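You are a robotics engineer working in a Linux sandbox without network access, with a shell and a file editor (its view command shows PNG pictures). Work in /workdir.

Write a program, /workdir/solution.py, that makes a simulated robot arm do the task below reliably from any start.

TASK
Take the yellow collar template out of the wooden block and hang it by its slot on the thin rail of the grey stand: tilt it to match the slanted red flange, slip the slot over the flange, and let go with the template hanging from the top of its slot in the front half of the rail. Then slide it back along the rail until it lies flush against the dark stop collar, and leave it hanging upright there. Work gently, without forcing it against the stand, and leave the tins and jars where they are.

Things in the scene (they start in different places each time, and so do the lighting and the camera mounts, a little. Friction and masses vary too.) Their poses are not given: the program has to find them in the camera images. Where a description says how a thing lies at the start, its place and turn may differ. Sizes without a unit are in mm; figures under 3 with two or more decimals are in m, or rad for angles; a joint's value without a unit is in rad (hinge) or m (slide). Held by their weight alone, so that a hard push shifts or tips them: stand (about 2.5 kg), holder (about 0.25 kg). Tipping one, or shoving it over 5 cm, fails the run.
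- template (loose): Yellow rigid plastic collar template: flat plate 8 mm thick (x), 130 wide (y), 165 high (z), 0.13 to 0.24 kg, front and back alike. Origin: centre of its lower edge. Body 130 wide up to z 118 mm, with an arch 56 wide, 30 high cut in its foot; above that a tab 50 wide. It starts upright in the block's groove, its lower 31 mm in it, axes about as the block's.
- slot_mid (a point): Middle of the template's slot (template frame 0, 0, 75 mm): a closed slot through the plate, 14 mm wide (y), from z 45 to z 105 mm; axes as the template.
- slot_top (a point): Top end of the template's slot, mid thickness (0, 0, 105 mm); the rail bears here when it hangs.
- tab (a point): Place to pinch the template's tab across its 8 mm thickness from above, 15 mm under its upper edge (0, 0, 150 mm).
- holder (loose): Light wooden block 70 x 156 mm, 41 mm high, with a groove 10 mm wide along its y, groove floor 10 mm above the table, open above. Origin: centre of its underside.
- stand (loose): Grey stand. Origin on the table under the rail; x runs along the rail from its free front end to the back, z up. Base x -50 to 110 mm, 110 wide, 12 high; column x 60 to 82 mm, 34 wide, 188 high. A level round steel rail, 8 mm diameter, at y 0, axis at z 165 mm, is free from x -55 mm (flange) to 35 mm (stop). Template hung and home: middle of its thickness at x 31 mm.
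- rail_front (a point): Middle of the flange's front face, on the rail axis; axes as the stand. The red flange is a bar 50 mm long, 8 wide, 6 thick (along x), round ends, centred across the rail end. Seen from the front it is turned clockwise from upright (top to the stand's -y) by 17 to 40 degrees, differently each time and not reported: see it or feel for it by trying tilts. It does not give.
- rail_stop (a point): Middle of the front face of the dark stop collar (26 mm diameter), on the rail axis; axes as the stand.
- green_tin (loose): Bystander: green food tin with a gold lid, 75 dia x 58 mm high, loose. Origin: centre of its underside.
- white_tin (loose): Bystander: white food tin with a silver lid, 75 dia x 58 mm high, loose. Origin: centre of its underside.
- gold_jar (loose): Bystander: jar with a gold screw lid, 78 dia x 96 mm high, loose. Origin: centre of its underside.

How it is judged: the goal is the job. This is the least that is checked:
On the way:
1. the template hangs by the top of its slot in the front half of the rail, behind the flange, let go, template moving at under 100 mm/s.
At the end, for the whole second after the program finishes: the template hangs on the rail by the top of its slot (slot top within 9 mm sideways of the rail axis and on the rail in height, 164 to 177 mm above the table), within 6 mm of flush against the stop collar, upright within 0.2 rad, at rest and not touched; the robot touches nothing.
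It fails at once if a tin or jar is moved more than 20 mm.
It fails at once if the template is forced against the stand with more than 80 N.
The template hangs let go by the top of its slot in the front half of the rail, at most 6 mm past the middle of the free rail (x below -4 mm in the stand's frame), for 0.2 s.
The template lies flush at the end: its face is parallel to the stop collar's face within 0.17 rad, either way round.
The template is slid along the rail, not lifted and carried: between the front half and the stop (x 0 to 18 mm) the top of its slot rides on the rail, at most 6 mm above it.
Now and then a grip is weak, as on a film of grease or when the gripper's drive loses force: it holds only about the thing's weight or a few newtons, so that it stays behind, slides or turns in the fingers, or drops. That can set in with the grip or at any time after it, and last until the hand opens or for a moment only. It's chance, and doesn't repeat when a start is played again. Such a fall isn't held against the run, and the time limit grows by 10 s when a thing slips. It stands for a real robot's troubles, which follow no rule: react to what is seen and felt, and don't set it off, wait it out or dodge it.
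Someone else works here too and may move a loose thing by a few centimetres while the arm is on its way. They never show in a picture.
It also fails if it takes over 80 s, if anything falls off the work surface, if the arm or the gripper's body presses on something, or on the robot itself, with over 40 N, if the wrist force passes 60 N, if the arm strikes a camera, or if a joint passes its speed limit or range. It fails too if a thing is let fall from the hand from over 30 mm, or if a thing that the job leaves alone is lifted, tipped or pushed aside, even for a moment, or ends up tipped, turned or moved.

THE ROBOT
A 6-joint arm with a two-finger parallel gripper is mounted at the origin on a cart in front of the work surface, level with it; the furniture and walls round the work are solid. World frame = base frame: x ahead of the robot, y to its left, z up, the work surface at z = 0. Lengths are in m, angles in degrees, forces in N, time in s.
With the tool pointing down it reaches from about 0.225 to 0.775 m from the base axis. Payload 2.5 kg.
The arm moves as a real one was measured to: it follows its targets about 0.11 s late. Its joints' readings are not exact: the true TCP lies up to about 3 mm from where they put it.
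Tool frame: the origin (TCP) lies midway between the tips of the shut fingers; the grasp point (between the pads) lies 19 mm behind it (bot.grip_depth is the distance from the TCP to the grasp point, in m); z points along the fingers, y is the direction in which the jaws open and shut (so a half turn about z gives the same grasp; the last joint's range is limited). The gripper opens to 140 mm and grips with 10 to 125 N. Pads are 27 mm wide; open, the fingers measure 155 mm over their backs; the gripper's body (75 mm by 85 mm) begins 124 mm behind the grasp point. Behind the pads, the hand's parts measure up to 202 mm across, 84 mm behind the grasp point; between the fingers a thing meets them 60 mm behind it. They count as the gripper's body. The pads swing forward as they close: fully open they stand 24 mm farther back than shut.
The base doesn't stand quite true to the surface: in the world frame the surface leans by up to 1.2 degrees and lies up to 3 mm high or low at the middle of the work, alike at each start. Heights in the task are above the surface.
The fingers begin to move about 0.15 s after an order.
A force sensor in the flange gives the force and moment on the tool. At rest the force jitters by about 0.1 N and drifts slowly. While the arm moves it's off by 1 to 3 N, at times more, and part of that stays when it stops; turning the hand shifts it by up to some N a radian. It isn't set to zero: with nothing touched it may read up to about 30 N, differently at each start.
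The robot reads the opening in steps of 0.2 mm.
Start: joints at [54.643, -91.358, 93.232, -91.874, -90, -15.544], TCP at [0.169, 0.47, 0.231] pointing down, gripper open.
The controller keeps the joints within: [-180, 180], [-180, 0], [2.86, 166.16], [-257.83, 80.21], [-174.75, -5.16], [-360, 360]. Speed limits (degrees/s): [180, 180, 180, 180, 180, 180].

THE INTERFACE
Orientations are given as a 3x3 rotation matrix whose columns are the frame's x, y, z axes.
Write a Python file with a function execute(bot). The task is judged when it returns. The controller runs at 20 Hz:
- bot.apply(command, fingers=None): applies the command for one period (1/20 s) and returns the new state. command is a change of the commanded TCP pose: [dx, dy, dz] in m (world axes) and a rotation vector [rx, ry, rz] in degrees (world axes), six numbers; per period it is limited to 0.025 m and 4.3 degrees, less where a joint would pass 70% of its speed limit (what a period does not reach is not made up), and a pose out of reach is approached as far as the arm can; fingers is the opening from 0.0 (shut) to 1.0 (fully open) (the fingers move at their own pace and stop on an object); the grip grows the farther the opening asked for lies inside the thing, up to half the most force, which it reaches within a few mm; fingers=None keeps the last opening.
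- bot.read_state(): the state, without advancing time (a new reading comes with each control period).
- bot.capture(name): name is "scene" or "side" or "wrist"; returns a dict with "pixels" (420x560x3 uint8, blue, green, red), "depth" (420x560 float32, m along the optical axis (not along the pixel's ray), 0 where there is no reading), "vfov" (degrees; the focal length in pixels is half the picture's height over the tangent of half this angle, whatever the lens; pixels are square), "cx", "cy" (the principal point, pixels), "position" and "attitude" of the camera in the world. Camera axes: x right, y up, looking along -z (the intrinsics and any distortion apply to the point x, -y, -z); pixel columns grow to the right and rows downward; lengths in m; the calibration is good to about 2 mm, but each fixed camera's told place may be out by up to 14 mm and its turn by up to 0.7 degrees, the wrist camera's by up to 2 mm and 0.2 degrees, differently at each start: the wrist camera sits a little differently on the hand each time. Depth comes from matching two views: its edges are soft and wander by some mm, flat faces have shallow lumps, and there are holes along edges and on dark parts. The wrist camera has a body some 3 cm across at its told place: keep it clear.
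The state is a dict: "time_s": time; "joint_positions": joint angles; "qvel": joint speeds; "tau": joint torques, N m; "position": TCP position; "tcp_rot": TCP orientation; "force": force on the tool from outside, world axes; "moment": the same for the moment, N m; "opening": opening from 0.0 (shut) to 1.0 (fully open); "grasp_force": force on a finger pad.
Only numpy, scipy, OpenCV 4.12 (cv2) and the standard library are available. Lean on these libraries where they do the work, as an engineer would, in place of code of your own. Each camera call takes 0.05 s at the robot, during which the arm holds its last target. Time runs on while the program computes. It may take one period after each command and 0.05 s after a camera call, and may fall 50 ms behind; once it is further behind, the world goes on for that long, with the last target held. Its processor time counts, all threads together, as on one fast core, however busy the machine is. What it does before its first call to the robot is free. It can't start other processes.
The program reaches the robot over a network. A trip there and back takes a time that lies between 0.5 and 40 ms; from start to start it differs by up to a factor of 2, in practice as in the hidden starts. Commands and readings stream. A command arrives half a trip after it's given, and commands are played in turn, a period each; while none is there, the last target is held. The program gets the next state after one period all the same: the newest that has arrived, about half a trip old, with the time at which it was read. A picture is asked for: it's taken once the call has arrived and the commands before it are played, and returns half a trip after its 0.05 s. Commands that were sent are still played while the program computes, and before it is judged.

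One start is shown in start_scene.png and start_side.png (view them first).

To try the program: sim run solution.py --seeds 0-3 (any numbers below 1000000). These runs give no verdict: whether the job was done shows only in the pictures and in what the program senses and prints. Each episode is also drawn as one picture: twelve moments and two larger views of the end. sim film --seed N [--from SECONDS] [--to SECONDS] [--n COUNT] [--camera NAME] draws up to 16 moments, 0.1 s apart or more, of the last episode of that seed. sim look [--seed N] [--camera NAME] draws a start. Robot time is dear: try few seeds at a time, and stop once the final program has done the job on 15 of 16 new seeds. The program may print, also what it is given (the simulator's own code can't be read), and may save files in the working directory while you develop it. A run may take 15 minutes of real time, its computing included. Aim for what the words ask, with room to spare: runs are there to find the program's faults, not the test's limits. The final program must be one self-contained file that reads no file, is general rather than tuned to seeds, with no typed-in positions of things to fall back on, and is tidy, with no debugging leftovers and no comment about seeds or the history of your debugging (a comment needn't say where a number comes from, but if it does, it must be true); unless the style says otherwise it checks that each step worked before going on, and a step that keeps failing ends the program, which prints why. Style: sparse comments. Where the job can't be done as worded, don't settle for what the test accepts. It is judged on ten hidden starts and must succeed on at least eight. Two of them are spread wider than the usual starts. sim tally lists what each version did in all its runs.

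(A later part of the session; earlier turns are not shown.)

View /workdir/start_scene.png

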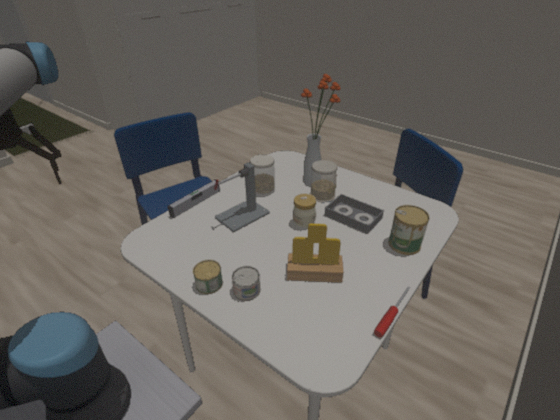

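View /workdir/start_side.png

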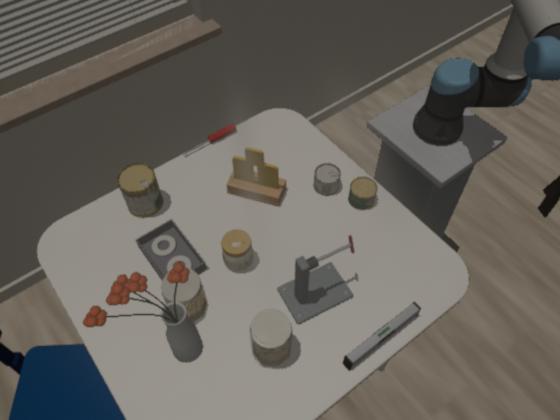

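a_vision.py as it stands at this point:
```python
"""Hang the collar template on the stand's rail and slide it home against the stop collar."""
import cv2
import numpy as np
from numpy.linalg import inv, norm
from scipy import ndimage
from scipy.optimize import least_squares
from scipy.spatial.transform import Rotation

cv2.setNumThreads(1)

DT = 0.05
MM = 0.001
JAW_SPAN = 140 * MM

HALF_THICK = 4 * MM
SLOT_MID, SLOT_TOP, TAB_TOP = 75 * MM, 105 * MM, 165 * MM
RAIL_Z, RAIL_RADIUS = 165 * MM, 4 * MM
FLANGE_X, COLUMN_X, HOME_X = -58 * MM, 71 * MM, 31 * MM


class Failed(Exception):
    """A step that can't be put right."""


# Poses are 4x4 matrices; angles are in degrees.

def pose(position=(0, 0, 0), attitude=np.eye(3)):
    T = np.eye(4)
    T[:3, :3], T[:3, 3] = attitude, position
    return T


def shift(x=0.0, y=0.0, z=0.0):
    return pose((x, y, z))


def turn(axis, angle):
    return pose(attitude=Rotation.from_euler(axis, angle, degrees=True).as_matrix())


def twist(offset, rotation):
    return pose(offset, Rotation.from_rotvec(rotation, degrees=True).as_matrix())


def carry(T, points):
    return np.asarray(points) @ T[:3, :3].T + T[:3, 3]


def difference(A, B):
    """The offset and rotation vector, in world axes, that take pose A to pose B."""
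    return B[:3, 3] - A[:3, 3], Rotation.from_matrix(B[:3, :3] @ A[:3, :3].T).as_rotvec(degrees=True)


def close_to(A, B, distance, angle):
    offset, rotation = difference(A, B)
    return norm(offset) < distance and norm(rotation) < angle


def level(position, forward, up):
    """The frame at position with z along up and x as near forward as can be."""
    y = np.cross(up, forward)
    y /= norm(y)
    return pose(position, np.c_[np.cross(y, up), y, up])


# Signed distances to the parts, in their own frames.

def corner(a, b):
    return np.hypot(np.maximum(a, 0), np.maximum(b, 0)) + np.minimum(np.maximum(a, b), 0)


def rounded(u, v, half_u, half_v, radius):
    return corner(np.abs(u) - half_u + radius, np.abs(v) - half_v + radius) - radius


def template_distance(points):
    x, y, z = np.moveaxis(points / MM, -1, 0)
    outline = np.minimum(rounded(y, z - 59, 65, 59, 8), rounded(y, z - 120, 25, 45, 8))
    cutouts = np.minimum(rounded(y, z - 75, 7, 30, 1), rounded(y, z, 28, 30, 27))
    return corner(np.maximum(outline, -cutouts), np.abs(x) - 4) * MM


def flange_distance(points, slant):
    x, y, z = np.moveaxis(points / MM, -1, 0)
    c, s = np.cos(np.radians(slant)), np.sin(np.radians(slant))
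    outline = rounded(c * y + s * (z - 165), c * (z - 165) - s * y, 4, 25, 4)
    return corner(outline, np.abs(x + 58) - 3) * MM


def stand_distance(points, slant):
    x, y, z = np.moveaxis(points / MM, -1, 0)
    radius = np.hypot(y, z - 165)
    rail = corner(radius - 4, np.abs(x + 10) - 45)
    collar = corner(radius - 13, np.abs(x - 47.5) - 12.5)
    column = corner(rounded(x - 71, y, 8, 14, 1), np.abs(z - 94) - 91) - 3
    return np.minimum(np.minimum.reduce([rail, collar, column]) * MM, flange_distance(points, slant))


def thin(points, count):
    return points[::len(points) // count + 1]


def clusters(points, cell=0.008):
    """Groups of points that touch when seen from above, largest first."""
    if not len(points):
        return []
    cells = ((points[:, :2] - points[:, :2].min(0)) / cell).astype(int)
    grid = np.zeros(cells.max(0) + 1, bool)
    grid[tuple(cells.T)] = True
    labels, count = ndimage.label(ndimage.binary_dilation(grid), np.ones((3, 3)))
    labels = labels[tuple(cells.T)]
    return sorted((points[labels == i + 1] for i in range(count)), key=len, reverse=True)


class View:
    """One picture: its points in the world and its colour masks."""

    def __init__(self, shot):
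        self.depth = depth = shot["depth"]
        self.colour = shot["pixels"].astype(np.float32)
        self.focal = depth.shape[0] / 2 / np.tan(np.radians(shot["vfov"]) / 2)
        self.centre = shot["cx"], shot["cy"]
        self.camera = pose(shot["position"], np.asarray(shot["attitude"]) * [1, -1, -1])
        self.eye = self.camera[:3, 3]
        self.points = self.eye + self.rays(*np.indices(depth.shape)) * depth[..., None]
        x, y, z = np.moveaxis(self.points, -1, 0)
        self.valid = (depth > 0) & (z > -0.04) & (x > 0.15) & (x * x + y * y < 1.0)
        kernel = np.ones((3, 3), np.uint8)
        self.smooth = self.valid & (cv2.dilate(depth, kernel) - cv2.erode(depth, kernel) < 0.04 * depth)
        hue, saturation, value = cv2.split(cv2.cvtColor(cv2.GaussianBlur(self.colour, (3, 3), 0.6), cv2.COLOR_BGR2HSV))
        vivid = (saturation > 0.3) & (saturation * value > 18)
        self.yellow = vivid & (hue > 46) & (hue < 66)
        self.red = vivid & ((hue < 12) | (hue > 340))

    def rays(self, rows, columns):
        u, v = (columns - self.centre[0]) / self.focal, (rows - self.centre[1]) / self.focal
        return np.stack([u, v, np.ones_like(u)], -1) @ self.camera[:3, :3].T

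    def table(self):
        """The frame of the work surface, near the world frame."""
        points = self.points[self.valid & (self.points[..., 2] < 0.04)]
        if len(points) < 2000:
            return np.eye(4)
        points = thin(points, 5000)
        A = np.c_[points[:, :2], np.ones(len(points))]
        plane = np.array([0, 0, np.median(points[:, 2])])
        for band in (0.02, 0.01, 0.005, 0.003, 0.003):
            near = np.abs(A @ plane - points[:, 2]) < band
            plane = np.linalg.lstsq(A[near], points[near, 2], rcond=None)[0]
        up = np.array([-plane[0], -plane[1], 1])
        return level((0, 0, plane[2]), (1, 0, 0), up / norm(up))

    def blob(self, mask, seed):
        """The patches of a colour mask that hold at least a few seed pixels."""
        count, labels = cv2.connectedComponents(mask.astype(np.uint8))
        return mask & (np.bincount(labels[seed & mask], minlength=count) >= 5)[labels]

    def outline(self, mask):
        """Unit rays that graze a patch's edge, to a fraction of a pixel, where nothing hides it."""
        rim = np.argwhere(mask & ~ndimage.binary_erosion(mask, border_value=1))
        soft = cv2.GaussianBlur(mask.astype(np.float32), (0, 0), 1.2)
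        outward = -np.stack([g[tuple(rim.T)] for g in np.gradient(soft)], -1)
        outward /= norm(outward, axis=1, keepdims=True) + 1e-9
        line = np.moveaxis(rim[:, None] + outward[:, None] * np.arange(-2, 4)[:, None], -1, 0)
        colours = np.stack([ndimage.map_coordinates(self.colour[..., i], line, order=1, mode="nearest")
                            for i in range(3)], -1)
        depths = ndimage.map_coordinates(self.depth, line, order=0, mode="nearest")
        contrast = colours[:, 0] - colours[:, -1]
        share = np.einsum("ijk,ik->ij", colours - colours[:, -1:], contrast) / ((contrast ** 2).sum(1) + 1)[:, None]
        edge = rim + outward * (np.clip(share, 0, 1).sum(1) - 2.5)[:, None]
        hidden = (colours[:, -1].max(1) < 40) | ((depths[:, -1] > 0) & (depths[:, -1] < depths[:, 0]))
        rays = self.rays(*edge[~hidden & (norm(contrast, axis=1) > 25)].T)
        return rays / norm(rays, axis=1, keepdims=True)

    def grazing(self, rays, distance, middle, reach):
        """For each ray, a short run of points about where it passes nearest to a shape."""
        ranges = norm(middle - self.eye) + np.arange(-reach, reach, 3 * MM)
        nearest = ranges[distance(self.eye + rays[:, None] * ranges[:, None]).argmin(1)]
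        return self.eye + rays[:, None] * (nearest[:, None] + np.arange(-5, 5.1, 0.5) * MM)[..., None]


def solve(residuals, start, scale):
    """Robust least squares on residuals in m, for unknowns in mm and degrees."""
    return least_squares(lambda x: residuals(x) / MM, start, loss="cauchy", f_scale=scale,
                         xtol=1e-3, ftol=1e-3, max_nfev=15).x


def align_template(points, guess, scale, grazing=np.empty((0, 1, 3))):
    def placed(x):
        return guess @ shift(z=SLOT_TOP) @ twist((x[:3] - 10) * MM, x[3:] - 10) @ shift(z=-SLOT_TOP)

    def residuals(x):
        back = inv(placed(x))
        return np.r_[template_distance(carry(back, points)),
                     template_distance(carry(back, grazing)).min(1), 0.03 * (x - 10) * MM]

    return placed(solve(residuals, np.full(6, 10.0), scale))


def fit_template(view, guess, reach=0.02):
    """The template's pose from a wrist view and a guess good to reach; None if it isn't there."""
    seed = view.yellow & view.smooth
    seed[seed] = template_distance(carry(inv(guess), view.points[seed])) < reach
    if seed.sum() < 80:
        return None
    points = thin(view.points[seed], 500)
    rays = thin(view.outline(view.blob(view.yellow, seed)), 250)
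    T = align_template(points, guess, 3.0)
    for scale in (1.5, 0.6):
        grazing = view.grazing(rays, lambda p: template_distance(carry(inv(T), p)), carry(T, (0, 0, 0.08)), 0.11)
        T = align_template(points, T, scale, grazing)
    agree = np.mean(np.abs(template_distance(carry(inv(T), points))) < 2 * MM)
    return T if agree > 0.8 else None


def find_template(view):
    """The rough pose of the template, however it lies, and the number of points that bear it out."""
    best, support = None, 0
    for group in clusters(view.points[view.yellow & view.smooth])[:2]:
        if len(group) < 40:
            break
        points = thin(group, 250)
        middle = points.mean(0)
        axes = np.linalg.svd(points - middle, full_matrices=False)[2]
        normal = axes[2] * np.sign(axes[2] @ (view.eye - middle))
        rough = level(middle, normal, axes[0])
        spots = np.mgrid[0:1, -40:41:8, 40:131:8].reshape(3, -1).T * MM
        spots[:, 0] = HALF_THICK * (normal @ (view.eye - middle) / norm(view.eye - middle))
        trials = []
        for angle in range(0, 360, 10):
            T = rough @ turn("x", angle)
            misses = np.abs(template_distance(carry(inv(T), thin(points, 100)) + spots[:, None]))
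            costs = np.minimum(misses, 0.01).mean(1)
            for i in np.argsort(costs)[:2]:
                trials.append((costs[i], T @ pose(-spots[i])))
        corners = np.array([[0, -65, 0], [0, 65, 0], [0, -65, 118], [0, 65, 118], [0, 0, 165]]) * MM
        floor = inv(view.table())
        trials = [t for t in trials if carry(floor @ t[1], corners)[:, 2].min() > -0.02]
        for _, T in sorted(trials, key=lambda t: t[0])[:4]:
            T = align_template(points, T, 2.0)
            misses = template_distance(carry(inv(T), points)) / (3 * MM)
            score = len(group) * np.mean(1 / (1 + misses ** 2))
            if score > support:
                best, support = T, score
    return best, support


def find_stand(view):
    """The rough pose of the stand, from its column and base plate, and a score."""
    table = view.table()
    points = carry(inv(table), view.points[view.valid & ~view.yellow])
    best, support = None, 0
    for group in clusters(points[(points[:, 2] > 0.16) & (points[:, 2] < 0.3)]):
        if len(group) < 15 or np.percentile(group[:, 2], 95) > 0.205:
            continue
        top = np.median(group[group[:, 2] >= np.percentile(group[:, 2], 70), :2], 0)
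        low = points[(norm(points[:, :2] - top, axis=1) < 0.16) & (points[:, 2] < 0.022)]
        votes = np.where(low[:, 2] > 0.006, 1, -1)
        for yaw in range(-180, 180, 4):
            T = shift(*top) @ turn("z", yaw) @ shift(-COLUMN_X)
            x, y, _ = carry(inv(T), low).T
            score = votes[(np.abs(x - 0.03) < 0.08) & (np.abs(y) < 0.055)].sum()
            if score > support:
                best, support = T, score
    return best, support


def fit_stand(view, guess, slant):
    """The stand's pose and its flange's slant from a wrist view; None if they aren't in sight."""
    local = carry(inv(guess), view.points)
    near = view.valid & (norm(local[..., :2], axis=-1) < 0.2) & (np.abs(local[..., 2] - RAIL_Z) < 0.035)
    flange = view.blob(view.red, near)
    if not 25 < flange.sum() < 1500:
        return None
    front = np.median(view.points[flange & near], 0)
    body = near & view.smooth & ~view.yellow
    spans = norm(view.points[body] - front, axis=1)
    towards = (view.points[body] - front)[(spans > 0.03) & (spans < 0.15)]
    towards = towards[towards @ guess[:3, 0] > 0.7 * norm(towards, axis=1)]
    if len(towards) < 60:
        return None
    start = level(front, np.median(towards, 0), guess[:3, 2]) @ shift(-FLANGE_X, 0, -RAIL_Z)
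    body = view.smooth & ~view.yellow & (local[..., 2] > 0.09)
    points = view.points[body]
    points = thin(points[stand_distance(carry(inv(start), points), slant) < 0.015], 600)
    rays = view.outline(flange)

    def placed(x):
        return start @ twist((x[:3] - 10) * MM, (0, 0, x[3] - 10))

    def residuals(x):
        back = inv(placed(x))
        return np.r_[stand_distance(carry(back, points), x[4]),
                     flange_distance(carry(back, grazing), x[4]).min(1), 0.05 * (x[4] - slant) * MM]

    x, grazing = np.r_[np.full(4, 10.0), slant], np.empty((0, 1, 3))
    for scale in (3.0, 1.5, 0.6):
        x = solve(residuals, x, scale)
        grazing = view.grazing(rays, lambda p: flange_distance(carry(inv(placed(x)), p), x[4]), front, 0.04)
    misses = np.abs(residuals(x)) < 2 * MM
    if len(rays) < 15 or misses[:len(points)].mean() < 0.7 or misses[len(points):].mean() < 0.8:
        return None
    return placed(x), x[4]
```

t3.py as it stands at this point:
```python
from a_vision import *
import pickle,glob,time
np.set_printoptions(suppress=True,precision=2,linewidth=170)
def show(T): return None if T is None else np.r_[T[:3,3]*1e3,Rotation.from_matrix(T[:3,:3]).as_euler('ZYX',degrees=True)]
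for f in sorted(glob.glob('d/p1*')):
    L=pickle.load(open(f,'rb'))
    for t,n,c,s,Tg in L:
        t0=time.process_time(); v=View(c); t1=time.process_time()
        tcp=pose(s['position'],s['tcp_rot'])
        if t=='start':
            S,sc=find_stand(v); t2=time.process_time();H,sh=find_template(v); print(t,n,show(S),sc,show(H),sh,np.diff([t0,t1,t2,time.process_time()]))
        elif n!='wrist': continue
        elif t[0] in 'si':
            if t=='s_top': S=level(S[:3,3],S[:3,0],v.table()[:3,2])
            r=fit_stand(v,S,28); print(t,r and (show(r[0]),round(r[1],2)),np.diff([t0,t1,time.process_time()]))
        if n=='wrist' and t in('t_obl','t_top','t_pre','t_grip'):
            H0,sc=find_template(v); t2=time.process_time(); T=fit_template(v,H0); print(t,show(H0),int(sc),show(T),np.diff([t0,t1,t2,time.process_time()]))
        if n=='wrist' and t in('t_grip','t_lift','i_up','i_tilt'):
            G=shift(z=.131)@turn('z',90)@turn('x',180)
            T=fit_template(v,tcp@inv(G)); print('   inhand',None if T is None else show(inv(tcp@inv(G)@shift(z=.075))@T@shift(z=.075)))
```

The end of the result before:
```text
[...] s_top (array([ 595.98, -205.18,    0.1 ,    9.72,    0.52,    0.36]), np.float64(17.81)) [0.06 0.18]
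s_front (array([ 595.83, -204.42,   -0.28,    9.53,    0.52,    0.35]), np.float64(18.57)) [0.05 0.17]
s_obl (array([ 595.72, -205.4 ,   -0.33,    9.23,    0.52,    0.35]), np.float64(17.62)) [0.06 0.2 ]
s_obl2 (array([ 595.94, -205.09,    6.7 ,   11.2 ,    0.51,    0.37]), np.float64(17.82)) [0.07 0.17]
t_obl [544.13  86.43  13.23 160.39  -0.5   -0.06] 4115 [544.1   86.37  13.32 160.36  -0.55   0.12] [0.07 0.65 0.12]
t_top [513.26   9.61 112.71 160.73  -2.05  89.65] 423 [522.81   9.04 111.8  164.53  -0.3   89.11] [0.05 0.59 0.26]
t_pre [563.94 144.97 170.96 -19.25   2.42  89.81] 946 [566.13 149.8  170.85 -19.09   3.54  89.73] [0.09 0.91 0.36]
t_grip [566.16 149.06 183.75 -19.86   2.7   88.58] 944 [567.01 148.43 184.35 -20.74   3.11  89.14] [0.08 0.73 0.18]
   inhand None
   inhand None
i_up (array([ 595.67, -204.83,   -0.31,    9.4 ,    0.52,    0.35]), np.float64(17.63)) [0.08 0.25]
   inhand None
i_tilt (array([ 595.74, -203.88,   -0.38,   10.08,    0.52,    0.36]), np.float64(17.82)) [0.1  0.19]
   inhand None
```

```bash
cd /workdir; cat > t4.py <<'E'
from a_vision import *
import pickle,glob,time
def overlay(v,T,box,k=6,sdf=template_distance,mask=None):
    x,y,w,h=box
    im=cv2.resize(v.colour.astype('u1')[y:y+h,x:x+w],None,fx=k,fy=k,interpolation=0)
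    def px(d):
        q=d@v.camera[:3,:3]; return ((v.centre+v.focal*q[:,:2]/q[:,2:]-(x,y)+.5)*k).astype(int)
    r,c=np.indices((h*2,w*2)); rays=v.rays((r+.5)/2-.5+y,(c+.5)/2-.5+x)
    t=np.full(r.shape,.1)
    for i in range(80): d=sdf(carry(inv(T),v.eye+rays*t[...,None])); t=np.minimum(t+d*.8,1)
    m=cv2.resize((d<1e-4).astype('u1'),None,fx=k/2,fy=k/2,interpolation=0)
    cv2.drawContours(im,cv2.findContours(m,cv2.RETR_LIST,1)[0],-1,(255,0,0),1)
    for p in px(v.outline(v.yellow if mask is None else mask)): cv2.circle(im,tuple(map(int,p)),1,(0,0,255),-1)
    e=sdf(carry(inv(T),v.points))[y:y+h,x:x+w]
    z=cv2.applyColorMap(np.clip(e/.003*128+128,0,255).astype('u1'),cv2.COLORMAP_JET); z[~(v.smooth&v.yellow)[y:y+h,x:x+w]]=0
    return np.hstack([im,cv2.resize(z,None,fx=k,fy=k,interpolation=0)])
if __name__=='__main__':
    L=pickle.load(open(sorted(glob.glob('d/p1*'))[0],'rb')); o=[]
    G=shift(z=.131)@turn('z',90)@turn('x',180)
    for t,n,c,s,Tg in L:
        if n!='wrist':continue
        v=View(c); tcp=pose(s['position'],s['tcp_rot'])
        if t in('t_lift','i_up','i_tilt'): o.append(overlay(v,fit_template(v,tcp@inv(G)),(250,135,30,170)))
        if t=='t_obl': o.append(overlay(v,fit_template(v,find_template(v)[0]),(240,120,75,170)))
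    cv2.imwrite('m.png',np.hstack(o))
E
python3 t4.py
```

View /workdir/m.png

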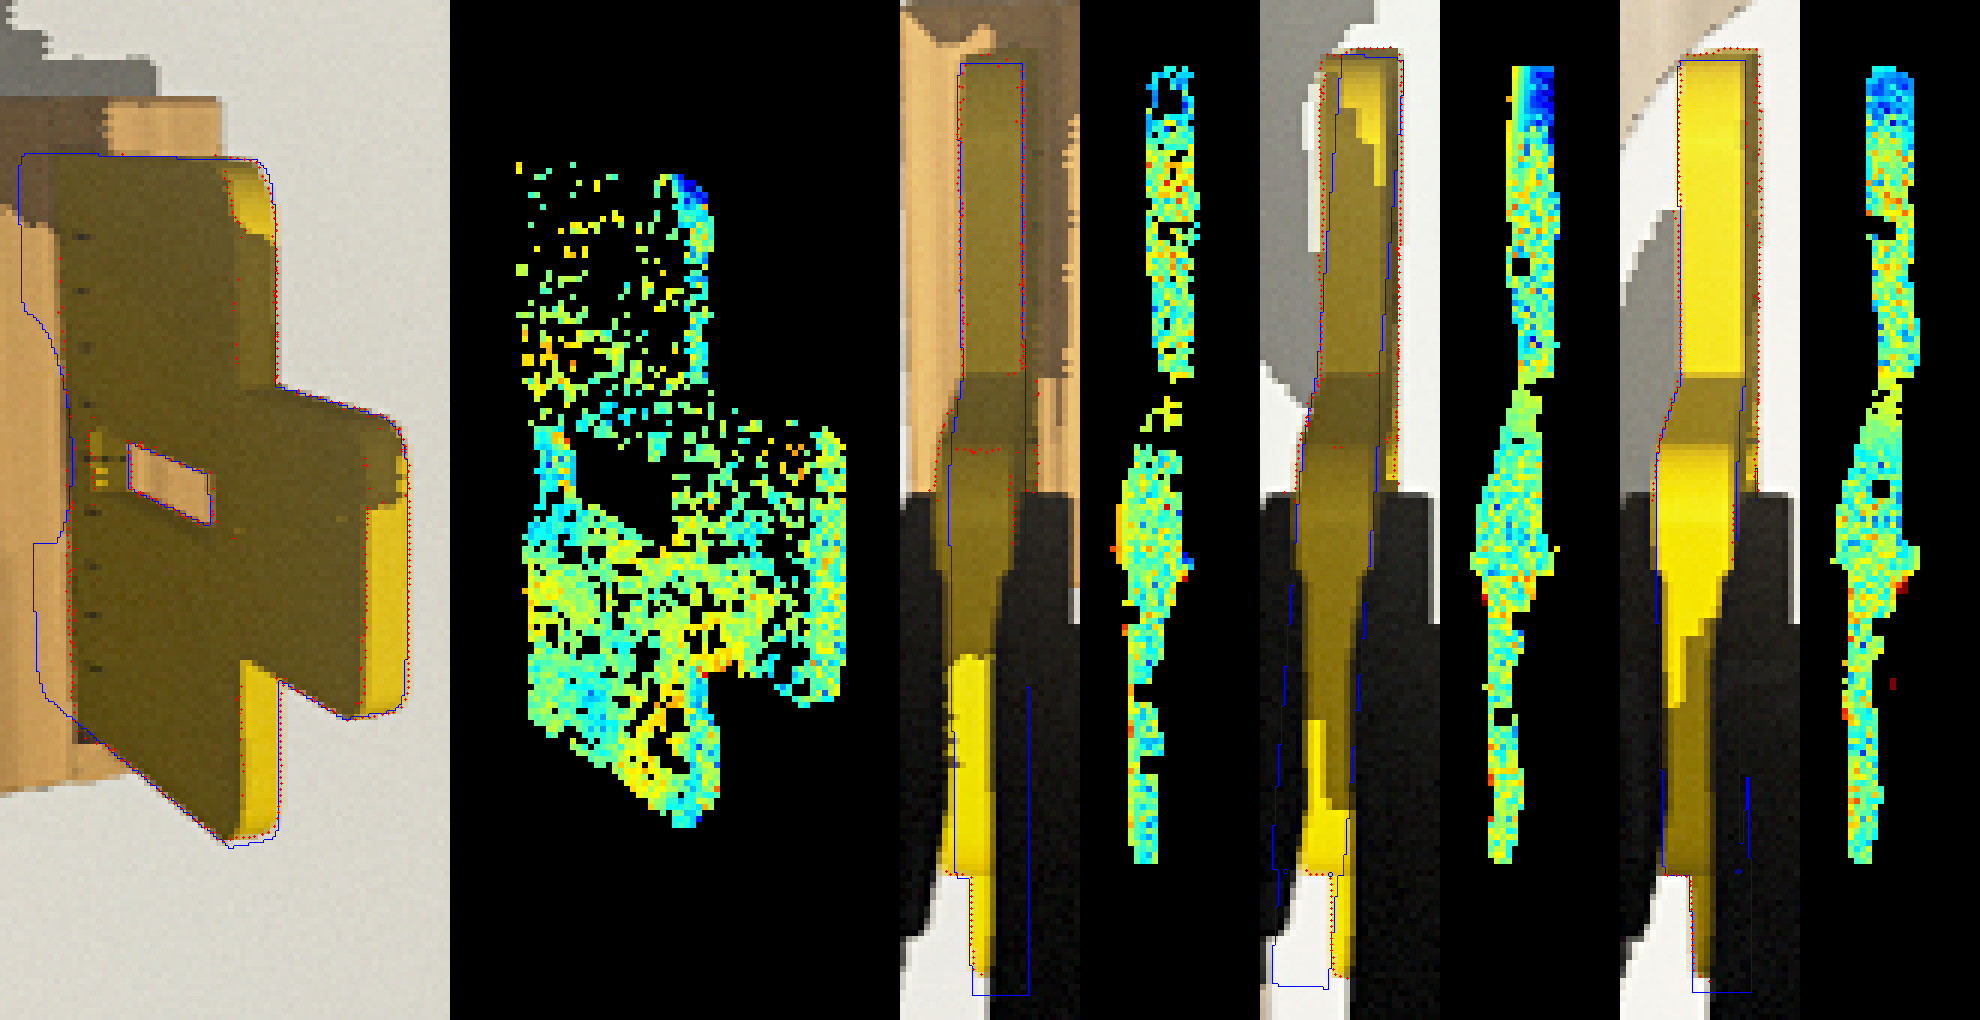

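```bash
cd /workdir; sed -i 's/(hue > 46) \& (hue < 66)/(hue > 41) \& (hue < 66)/' a_vision.py; cat > t5.py <<'E'
import a_vision as A
from a_vision import *
import pickle,glob
np.set_printoptions(suppress=True,precision=2,linewidth=170)
def sdf(points,r):
    x, y, z = np.moveaxis(points / MM, -1, 0)
    outline = np.minimum(rounded(y, z - 59, 65, 59, r[0]), rounded(y, z - 120, 25, 45, r[1]))
    cutouts = np.minimum(rounded(y, z - 75, 7, 30, 1), rounded(y, z, 28, 30, 27))
    return corner(np.maximum(outline, -cutouts), np.abs(x) - 4) * MM
A.template_distance=lambda p:sdf(p,(12,10))
G=shift(z=.131)@turn('z',90)@turn('x',180)
for f in sorted(glob.glob('d/p1*')):
  for t,n,c,s,Tg in pickle.load(open(f,'rb')):
    if n!='wrist':continue
    v=View(c); tcp=pose(s['position'],s['tcp_rot'])
    if t=='t_obl': T=T0=fit_template(v,find_template(v)[0])
    elif t in('t_top','t_pre'): T=fit_template(v,T0)
    elif t in('t_lift','i_up','i_tilt'): T=fit_template(v,tcp@inv(G))
    else: continue
    if T is None: continue
    d=sdf(carry(inv(T),v.points),(12,10)); m=v.smooth&v.yellow&(d<.004); P=v.points[m]
    hsv=cv2.cvtColor(cv2.GaussianBlur(v.colour,(3,3),.6),cv2.COLOR_BGR2HSV)[ndimage.binary_erosion(v.smooth&(d<.002)&(v.colour.max(2)>45)&(v.points[...,2]>.06))]
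    g=v.grazing(v.outline(v.blob(v.yellow,m)),lambda p:sdf(carry(inv(T),p),(12,10)),carry(T,(0,0,.08)),.11)
    def res(x):
        B=inv(T@twist(x[:3]*MM,x[3:6])); return np.r_[sdf(carry(B,P),x[6:]),3*sdf(carry(B,g),x[6:]).min(1)]/MM
    r=least_squares(res,np.r_[np.zeros(6),12,10],loss='cauchy',f_scale=1)
    print(t,r.x,np.percentile(hsv[:,0],[1,10,50,90,99]),np.percentile(hsv[:,1],[1,50]), np.median(r.fun[:len(P)]).round(2),np.median(r.fun[len(P):]/3).round(2))
E
OMP_NUM_THREADS=1 python3 t5.py; python3 - <<'E'
import pickle,glob,cv2,numpy as np
L=pickle.load(open(sorted(glob.glob('/workdir/d/p1*'))[0],'rb')); o=[]
for t,n,c,*_ in L:
    if n!='wrist' and t in('t_lift',): o.append(c['pixels'])
cv2.imwrite('/workdir/m.png',cv2.resize(np.hstack([o[0][110:230,290:410],o[1][90:210,190:310]]),None,fx=6,fy=6,interpolation=cv2.INTER_CUBIC))
E
```

View /workdir/m.png

```text
t_obl [-0.09  0.26 -0.11  0.15  0.04  0.02 12.49  7.29] [43.96 44.9  46.11 47.55 50.61] [0.58 0.7 ] 0.01 0.1
t_top [ 0.    0.11 -0.01 -0.02 -0.02  0.04 12.86  8.32] [45.19 46.25 53.47 55.43 55.61] [0.68 0.87] 0.01 0.0
t_pre [ 0.17 -0.59  0.   -0.28 -0.37  0.08 13.06  8.48] [44.89 46.15 47.26 54.47 54.82] [0.72 0.82] 0.09 0.14
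t_lift [ 0.1   0.65 -0.15  0.31 -0.04 -0.01 13.2   8.31] [44.93 45.99 47.05 55.76 56.87] [0.61 0.71] -0.03 -0.07
i_up [ 0.29  0.48 -0.1   0.26 -0.18  0.   13.58  8.44] [46.32 46.99 47.94 49.48 56.48] [0.66 0.79] -0.01 0.63
i_tilt [ 0.03  0.57 -0.11  0.31 -0.02 -0.   13.22  8.76] [47.49 48.58 55.7  56.76 57.98] [0.76 0.9 ] -0.02 -0.01
t_obl [-0.02  0.11 -0.14  0.08  0.02 -0.01 12.85  7.35] [49.72 50.59 51.66 52.53 53.18] [0.9  0.97] 0.01 0.07
t_top [-0.06 -0.52 -0.07 -0.24  0.04  0.07 13.11  8.42] [50.62 51.59 52.96 53.44 53.81] [0.91 0.99] -0.04 0.01
t_pre [ 0.58 -0.04 -0.08 -0.14 -0.2  -0.14 13.03  8.24] [50.74 51.33 52.75 53.35 53.72] [0.92 0.98] -0.02 0.1
```

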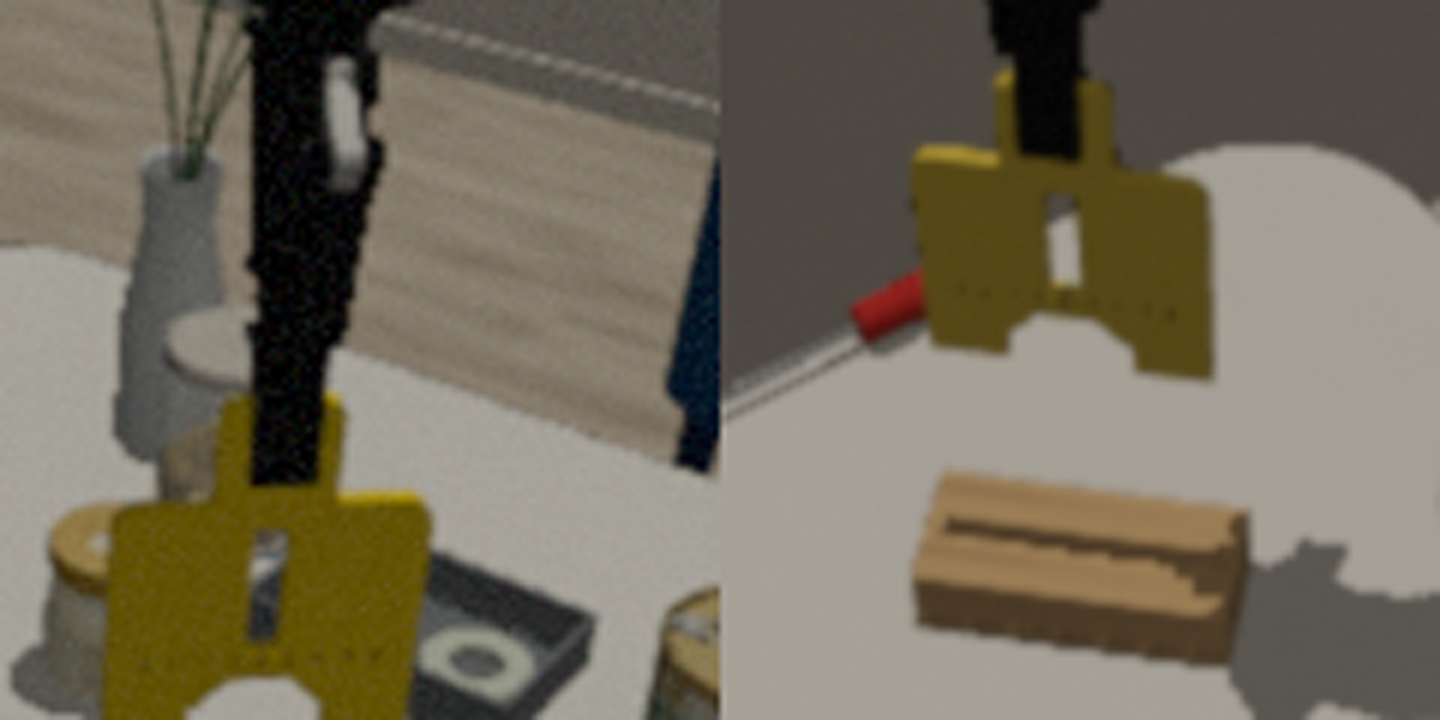

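```bash
cd /workdir; python3 - <<'E'
s=open('a_vision.py').read()
s=s.replace("""    outline = np.minimum(rounded(y, z - 59, 65, 59, 8), rounded(y, z - 120, 25, 45, 8))
    cutouts = np.minimum(rounded(y, z - 75, 7, 30, 1), rounded(y, z, 28, 30, 27))
    return corner(np.maximum(outline, -cutouts), np.abs(x) - 4) * MM
""","""    outline = np.minimum(rounded(y, z, 65, 118, 12.5), rounded(y, z, 25, 165, 8))
    cutouts = np.minimum(rounded(y, z - 75, 7, 30, 1), rounded(y, z, 28, 30, 22))
    return corner(np.maximum(outline, -np.minimum(cutouts, z)), np.abs(x) - 4) * MM
""")
s=s.replace("(hue > 41)","(hue > 40)").replace("x * x + y * y < 1.0","x * x + y * y < 1.4")
s=s.replace("import cv2\n","from functools import cached_property\n\nimport cv2\n",1)
s=s.replace("    def table(self):","    @cached_property\n    def table(self):").replace("view.table()","view.table")
s=s.replace('''class Failed(Exception):
    """A step that can't be put right."""
''','''class Setback(Exception):
    """A step didn't work; the job is taken up again from what can be seen."""
''')
s=s.replace('''    def blob(self''','''    def sees_through(self, points):
        """Which of the points would be in plain sight, yet show nothing yellow."""
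        local = carry(inv(self.camera), points)
        pixels = (self.centre + self.focal * local[:, :2] / local[:, 2:]).T[::-1]
        depth = ndimage.map_coordinates(self.depth, pixels, order=0)
        yellow = ndimage.map_coordinates(cv2.dilate(self.yellow.astype(np.uint8), np.ones((3, 3))), pixels, order=0)
        return (depth > local[:, 2] - 0.01) & (yellow == 0)

    def blob(self''')
a=s.index("def align_template"); b=s.index("def find_stand")
s=s[:a]+'''def align_template(points, guess, scale, grazing=np.empty((0, 1, 3))):
    def placed(x):
        return guess @ shift(z=SLOT_TOP) @ twist(x[:3] * MM, x[3:]) @ shift(z=-SLOT_TOP)

    def residuals(x):
        back = inv(placed(x))
        return np.r_[template_distance(carry(back, points)),
                     2 * template_distance(carry(back, grazing)).min(1), 0.03 * x * MM]

    return placed(solve(residuals, np.zeros(6), scale))


def template_doubt(view, T):
    """The share of the template's face that the picture denies."""
    face = np.mgrid[0:1, -60:61:8, 4:165:8].reshape(3, -1).T * MM
    return view.sees_through(carry(T, face[template_distance(face) < -3 * MM])).mean()


def fit_template(view, guess, reach=0.02):
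    """The template's pose from a wrist view and a guess good to reach; None if it isn't there."""
    seed = view.yellow & view.smooth
    seed[seed] = template_distance(carry(inv(guess), view.points[seed])) < reach
    if seed.sum() < 80:
        return None
    points = thin(view.points[seed], 400)
    rays = thin(view.outline(view.blob(view.yellow, seed)), 250)
    T = align_template(points, guess, 3.0)
    for scale in (3.0, 1.0):
        grazing = view.grazing(rays, lambda p: template_distance(carry(inv(T), p)), carry(T, (0, 0, 0.08)), 0.11)
        T = align_template(points, T, scale, grazing)
    agree = np.mean(np.abs(template_distance(carry(inv(T), points))) < 2 * MM)
    return T if agree > 0.8 and template_doubt(view, T) < 0.1 else None


def template_guesses(view, points):
    """Poses in which the template might account for the points: upright, or turned any way in their plane."""
    middle, up = points.mean(0), view.table[:3, 2]
    axes = np.linalg.svd(points - middle, full_matrices=False)[2]
    guesses = []
    if abs(axes[2] @ up) < 0.5:
        tab = points[points[:, 2] > points[:, 2].max() - 0.025]
        guesses.append(level(np.r_[tab[:, :2].mean(0), points[:, 2].max()], axes[2], up) @ shift(z=-TAB_TOP))
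    facing = axes[2] @ (view.eye - middle) / norm(view.eye - middle)
    spots = np.mgrid[0:1, -40:41:8, 40:131:8].reshape(3, -1).T * MM + (HALF_THICK * facing, 0, 0)
    trials = []
    for angle in range(0, 360, 12):
        T = level(middle, axes[2], axes[0]) @ turn("x", angle)
        misses = np.abs(template_distance(carry(inv(T), thin(points, 80)) + spots[:, None]))
        costs = np.minimum(misses, 0.01).mean(1)
        T = T @ pose(-spots[costs.argmin()])
        trials.append((costs.min() + 0.01 * template_doubt(view, T), T))
    return guesses + [T for _, T in sorted(trials, key=lambda trial: trial[0])[:3]]


def find_template(view):
    """The rough pose of the template, however it lies, and a score."""
    best, support = None, 0
    for group in clusters(view.points[view.yellow & view.smooth], 0.005)[:4]:
        if len(group) < max(40, support):
            break
        points = thin(group, 200)
        for guess in template_guesses(view, points):
            if template_doubt(view, guess) > 0.45:
                continue
            T = align_template(points, guess, 2.0)
            misses = template_distance(carry(inv(T), points)) / (3 * MM)
            score = len(group) * np.mean(1 / (1 + misses ** 2)) * (1 - template_doubt(view, T) / 0.35)
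            if score > support and carry(inv(view.table) @ T, CORNERS)[:, 2].min() > -0.02:
                best, support = T, score
    return best, support


'''+s[b:]
s=s.replace('''    return least_squares(lambda x: residuals(x) / MM, start, loss="cauchy", f_scale=scale,
                         xtol=1e-3, ftol=1e-3, max_nfev=15).x''','''    return least_squares(lambda x: residuals(x) / MM, start, loss="cauchy", f_scale=scale,
                         x_scale=5.0, xtol=1e-3, ftol=1e-3, max_nfev=15).x''')
s=s.replace("RAIL_Z, RAIL_RADIUS =","CORNERS = np.array([[0, -65, 0], [0, 65, 0], [0, -65, 118], [0, 65, 118], [0, 0, 165]]) * MM\nRAIL_Z, RAIL_RADIUS =")
a=s.index("def fit_stand")
s=s[:a]+'''def fit_stand(view, guess, slant):
    """The stand's pose and its flange's slant from a wrist view; None if they aren't in sight."""
    up = view.table[:3, 2]
    heights = (view.points - view.table[:3, 3]) @ up
    near = view.valid & (np.abs(heights - RAIL_Z) < 0.03)
    near[near] = norm(view.points[near, :2] - guess[:2, 3], axis=1) < 0.2
    flange = view.blob(view.red, near)
    if not 25 < flange.sum() < 1500:
        return None
    front = np.median(view.points[flange & near], 0)
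    body = view.smooth & ~view.yellow & (heights > 0.09) & (view.colour.max(2) > 25)
    towards = view.points[body & near] - front
    spans = norm(towards, axis=1)
    towards = towards[(spans > 0.03) & (spans < 0.15) & (towards @ guess[:3, 0] > 0.7 * spans)]
    if len(towards) < 60:
        return None
    foot = front - up * ((front - view.table[:3, 3]) @ up)
    start = level(foot, np.median(towards, 0), up) @ shift(-FLANGE_X)
    points = view.points[body]
    points = thin(points[stand_distance(carry(inv(start), points), slant) < 0.015], 600)
    rays = view.outline(flange)
    if len(rays) < 15:
        return None

    def placed(x):
        return start @ twist(x[:3] * MM, (0, 0, x[3]))

    def residuals(x):
        back = inv(placed(x))
        return np.r_[stand_distance(carry(back, points), slant + x[4]),
                     2 * flange_distance(carry(back, grazing), slant + x[4]).min(1), 0.05 * x[4] * MM]

    x, grazing = np.zeros(5), np.empty((0, 1, 3))
    for scale in (3.0, 2.0, 1.0):
        x = solve(residuals, x, scale)
        grazing = view.grazing(rays, lambda p: flange_distance(carry(inv(placed(x)), p), slant + x[4]), front, 0.04)
    agree = np.abs(residuals(x)) < 2.5 * MM
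    if agree[:len(points)].mean() < 0.7 or agree[len(points):].mean() < 0.75 or abs(x[2]) > 5:
        return None
    return placed(x), slant + x[4]
'''
open('a_vision.py','w').write(s)
E
sed -i 's/v.table()/v.table/' t3.py; sed -i 's/; print(t,show(H0)/; T=T; print(t,show(H0)/' t3.py; OMP_NUM_THREADS=1 python3 t3.py
```

```text
start scene [448.3  245.12   0.   -12.     0.     0.  ] 826 [ 605.88 -173.1     7.32   44.83   -0.48    2.18] 1032.6258138654819 [0.16 0.07 0.4 ]
start side [448.15 244.77   0.    -4.     0.     0.  ] 1378 [ 595.   -169.08   11.38 -138.16    0.34   -6.84] 685.3028254310071 [0.12 0.08 0.3 ]
s_top (array([444.84, 241.35,   4.01,  -3.16,   0.4 ,   0.34]), np.float64(35.45)) [0.07 0.17]
s_front (array([445.18, 242.49,   4.45,  -3.4 ,   0.4 ,   0.34]), np.float64(35.14)) [0.03 0.15]
s_obl (array([445.59, 241.16,   3.83,  -3.34,   0.39,   0.16]), np.float64(35.23)) [0.04 0.11]
s_obl2 (array([445.61, 241.74,   3.48,  -2.94,   0.24,   0.14]), np.float64(35.34)) [0.03 0.12]
t_obl [ 600.02 -177.11    8.66 -135.24   -0.29   -0.47] 3901 [ 599.96 -176.94    8.96 -135.39   -0.31   -0.41] [0.03 0.3  0.17]
t_top [ 602.37 -175.46   10.2  -134.79    0.16   -0.26] 448 [ 601.67 -175.27   10.01 -135.42    0.66   -0.51] [0.03 0.54 0.13]
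t_pre [ 788.58  116.72   95.67   81.29   88.16 -176.52] 1341 None [0.04 0.18 0.14]
t_grip [789.27 116.35  97.47 -95.62 -87.23 172.98] 1445 None [0.03 0.16 0.15]
   inhand [-1.12  0.47  0.14  0.31 -0.59  0.48]
   inhand [-1.72  0.59  0.02  0.16  0.12  0.62]
i_up (array([444.95, 241.81,   4.07,  -3.23,   0.41,   0.33]), np.float64(35.65)) [0.05 0.11]
   inhand [-6.95  0.83  0.36 -5.36  3.8   0.2 ]
i_tilt (array([445.12, 242.28,   3.92,  -2.92,   0.24,   0.32]), np.float64(35.13)) [0.06 0.14]
   inhand [-5.87  0.55  0.16 -4.86  1.74  0.45]
start scene [ 585.68 -211.71    0.      8.      0.      0.  ] 1218 [543.59  82.04  22.03 160.25  -0.91  -2.24] 405.09436127361937 [0.09 0.06 0.52]
start side [ 592.65 -197.62    0.     16.      0.      0.  ] 1035 [537.14  94.47   3.02 -19.2    0.66   1.89] 437.11790162911285 [0.06 0.07 0.58]
s_top (array([ 595.92, -205.12,    0.03,    9.71,    0.53,    0.36]), np.float64(17.73)) [0.05 0.14]
s_front (array([ 595.85, -204.48,   -0.32,    9.67,    0.55,    0.37]), np.float64(18.22)) [0.06 0.15]
s_obl (array([ 595.86, -205.82,   -0.39,    9.39,    0.56,    0.19]), np.float64(17.65)) [0.06 0.19]
s_obl2 (array([ 596.42, -204.17,   -0.61,   10.15,    0.3 ,    0.2 ]), np.float64(17.87)) [0.06 0.15]
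t_obl [544.37  87.46  13.22 160.33  -0.56  -0.42] 4134 [543.82  86.86  13.46 160.36  -0.77  -0.07] [0.05 0.49 0.17]
t_top [813.03 -20.79  93.06 -16.89  89.3  -81.09] 400 None [0.06 1.05 0.24]
t_pre [ 906.07   90.22   97.29  150.56  -86.8  -128.15] 1492 None [0.07 0.31 0.41]
t_grip [ 897.76   40.22  101.84  176.06  -85.26 -172.56] 1268 None [0.08 0.44 0.15]
   inhand [-0.68  0.01  3.15  0.18  0.93  0.3 ]
   inhand None
i_up (array([ 595.68, -204.86,   -0.28,    9.48,    0.54,    0.36]), np.float64(17.71)) [0.07 0.18]
   inhand None
i_tilt (array([ 596.32, -203.57,   -0.63,    9.97,    0.31,    0.38]), np.float64(17.99)) [0.08 0.18]
   inhand None
```

```bash
cd /workdir; python3 - <<'E'
s=open('a_vision.py').read()
s=s.replace('''def align_template(points, guess, scale, grazing=np.empty((0, 1, 3))):
''','''def align_template(points, guess, scale, grazing=None):
    """Fit to depth points and grazing rays. Without rays, an edge-on plate is centred on its points."""
''')
s=s.replace('''        return np.r_[template_distance(carry(back, points)),
                     2 * template_distance(carry(back, grazing)).min(1), 0.03 * x * MM]
''','''        local = carry(back, points)
        sides = 0.4 * local[:, 0] if grazing is None else 2 * template_distance(carry(back, grazing)).min(1)
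        return np.r_[template_distance(local), sides, 0.03 * x * MM]
''')
s=s.replace('''        """Which of the points would be in plain sight, yet show nothing yellow."""''','''        """Which of the points are outside the picture, or in plain sight with nothing yellow there."""''')
s=s.replace("depth = ndimage.map_coordinates(self.depth, pixels, order=0)\n","depth = ndimage.map_coordinates(self.depth, pixels, order=0, cval=np.inf)\n")
open('a_vision.py','w').write(s)
E
OMP_NUM_THREADS=1 python3 t3.py | grep -v ^s_; sed -i 's/(250,135,30,170)/(250,135,30,175)/; s/(240,120,75,170)/(240,120,75,175)/' t4.py; python3 t4.py
```

View /workdir/m.png

```text
start scene [448.3  245.12   0.   -12.     0.     0.  ] 826 [ 607.1  -175.5    10.25   44.72   -0.43   -3.92] 979.6554147116842 [0.13 0.05 0.33]
start side [448.15 244.77   0.    -4.     0.     0.  ] 1378 [ 595.9  -169.73   11.57 -137.55   -0.11   -6.48] 670.5268903113331 [0.13 0.09 0.37]
t_obl [ 599.58 -177.33    8.59 -135.3    -0.28   -0.57] 3829 [ 599.89 -177.06    8.96 -135.39   -0.38   -0.4 ] [0.05 0.32 0.28]
t_top [ 602.43 -175.59   10.13 -134.55    0.74   -0.24] 445 [ 601.67 -175.26   10.02 -135.42    0.66   -0.52] [0.08 0.75 0.13]
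t_pre [ 602.11 -175.13   10.19   45.26   -0.79    0.49] 1053 [ 601.68 -175.64   10.16   44.7    -0.65    0.47] [0.06 0.46 0.16]
t_grip [ 597.01 -180.79   10.4  -138.8    -1.2    -0.3 ] 890 [ 600.87 -176.78   10.35 -136.14    0.57   -0.43] [0.08 0.56 0.16]
   inhand [-1.13  0.49  0.14  0.3  -0.57  0.47]
   inhand [-1.71  0.55  0.03  0.18  0.12  0.6 ]
i_up (array([444.95, 241.81,   4.07,  -3.23,   0.41,   0.33]), np.float64(35.65)) [0.08 0.15]
   inhand [-1.19  0.66  0.12 -0.   -0.43  0.52]
i_tilt (array([445.12, 242.28,   3.92,  -2.92,   0.24,   0.32]), np.float64(35.13)) [0.12 0.21]
   inhand [-1.62  0.28  0.06  0.26 -0.07  0.49]
start scene [ 585.68 -211.71    0.      8.      0.      0.  ] 1218 [537.37  85.11  19.   160.47  -0.8   -2.34] 389.9299413458131 [0.11 0.06 0.47]
start side [ 592.65 -197.62    0.     16.      0.      0.  ] 1035 [537.58  93.87   2.59 -19.34   0.71   1.57] 429.9219339480199 [0.05 0.09 0.51]
t_obl [543.91  87.38  13.34 160.32  -0.52  -0.3 ] 4055 [543.82  86.87  13.46 160.36  -0.77  -0.07] [0.09 0.39 0.16]
t_top [544.22  86.47  13.04 -19.63   0.41   0.32] 394 [544.38  87.31  12.92 -19.56   0.64   0.65] [0.08 0.91 0.16]
t_pre [544.74  85.78  13.36 161.08  -0.43   0.15] 968 [543.32  86.93  13.22 160.9   -0.98  -0.09] [0.07 0.51 0.15]
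t_grip [542.53  86.7   13.3  -20.45   0.85  -0.08] 997 [543.93  87.22  13.21 -19.46   0.91   0.31] [0.06 0.45 0.19]
   inhand [-0.67  0.01  3.15  0.18  0.92  0.31]
   inhand None
i_up (array([ 595.68, -204.86,   -0.28,    9.48,    0.54,    0.36]), np.float64(17.71)) [0.06 0.16]
   inhand None
i_tilt (array([ 596.32, -203.57,   -0.63,    9.97,    0.31,    0.38]), np.float64(17.99)) [0.07 0.15]
   inhand None
```

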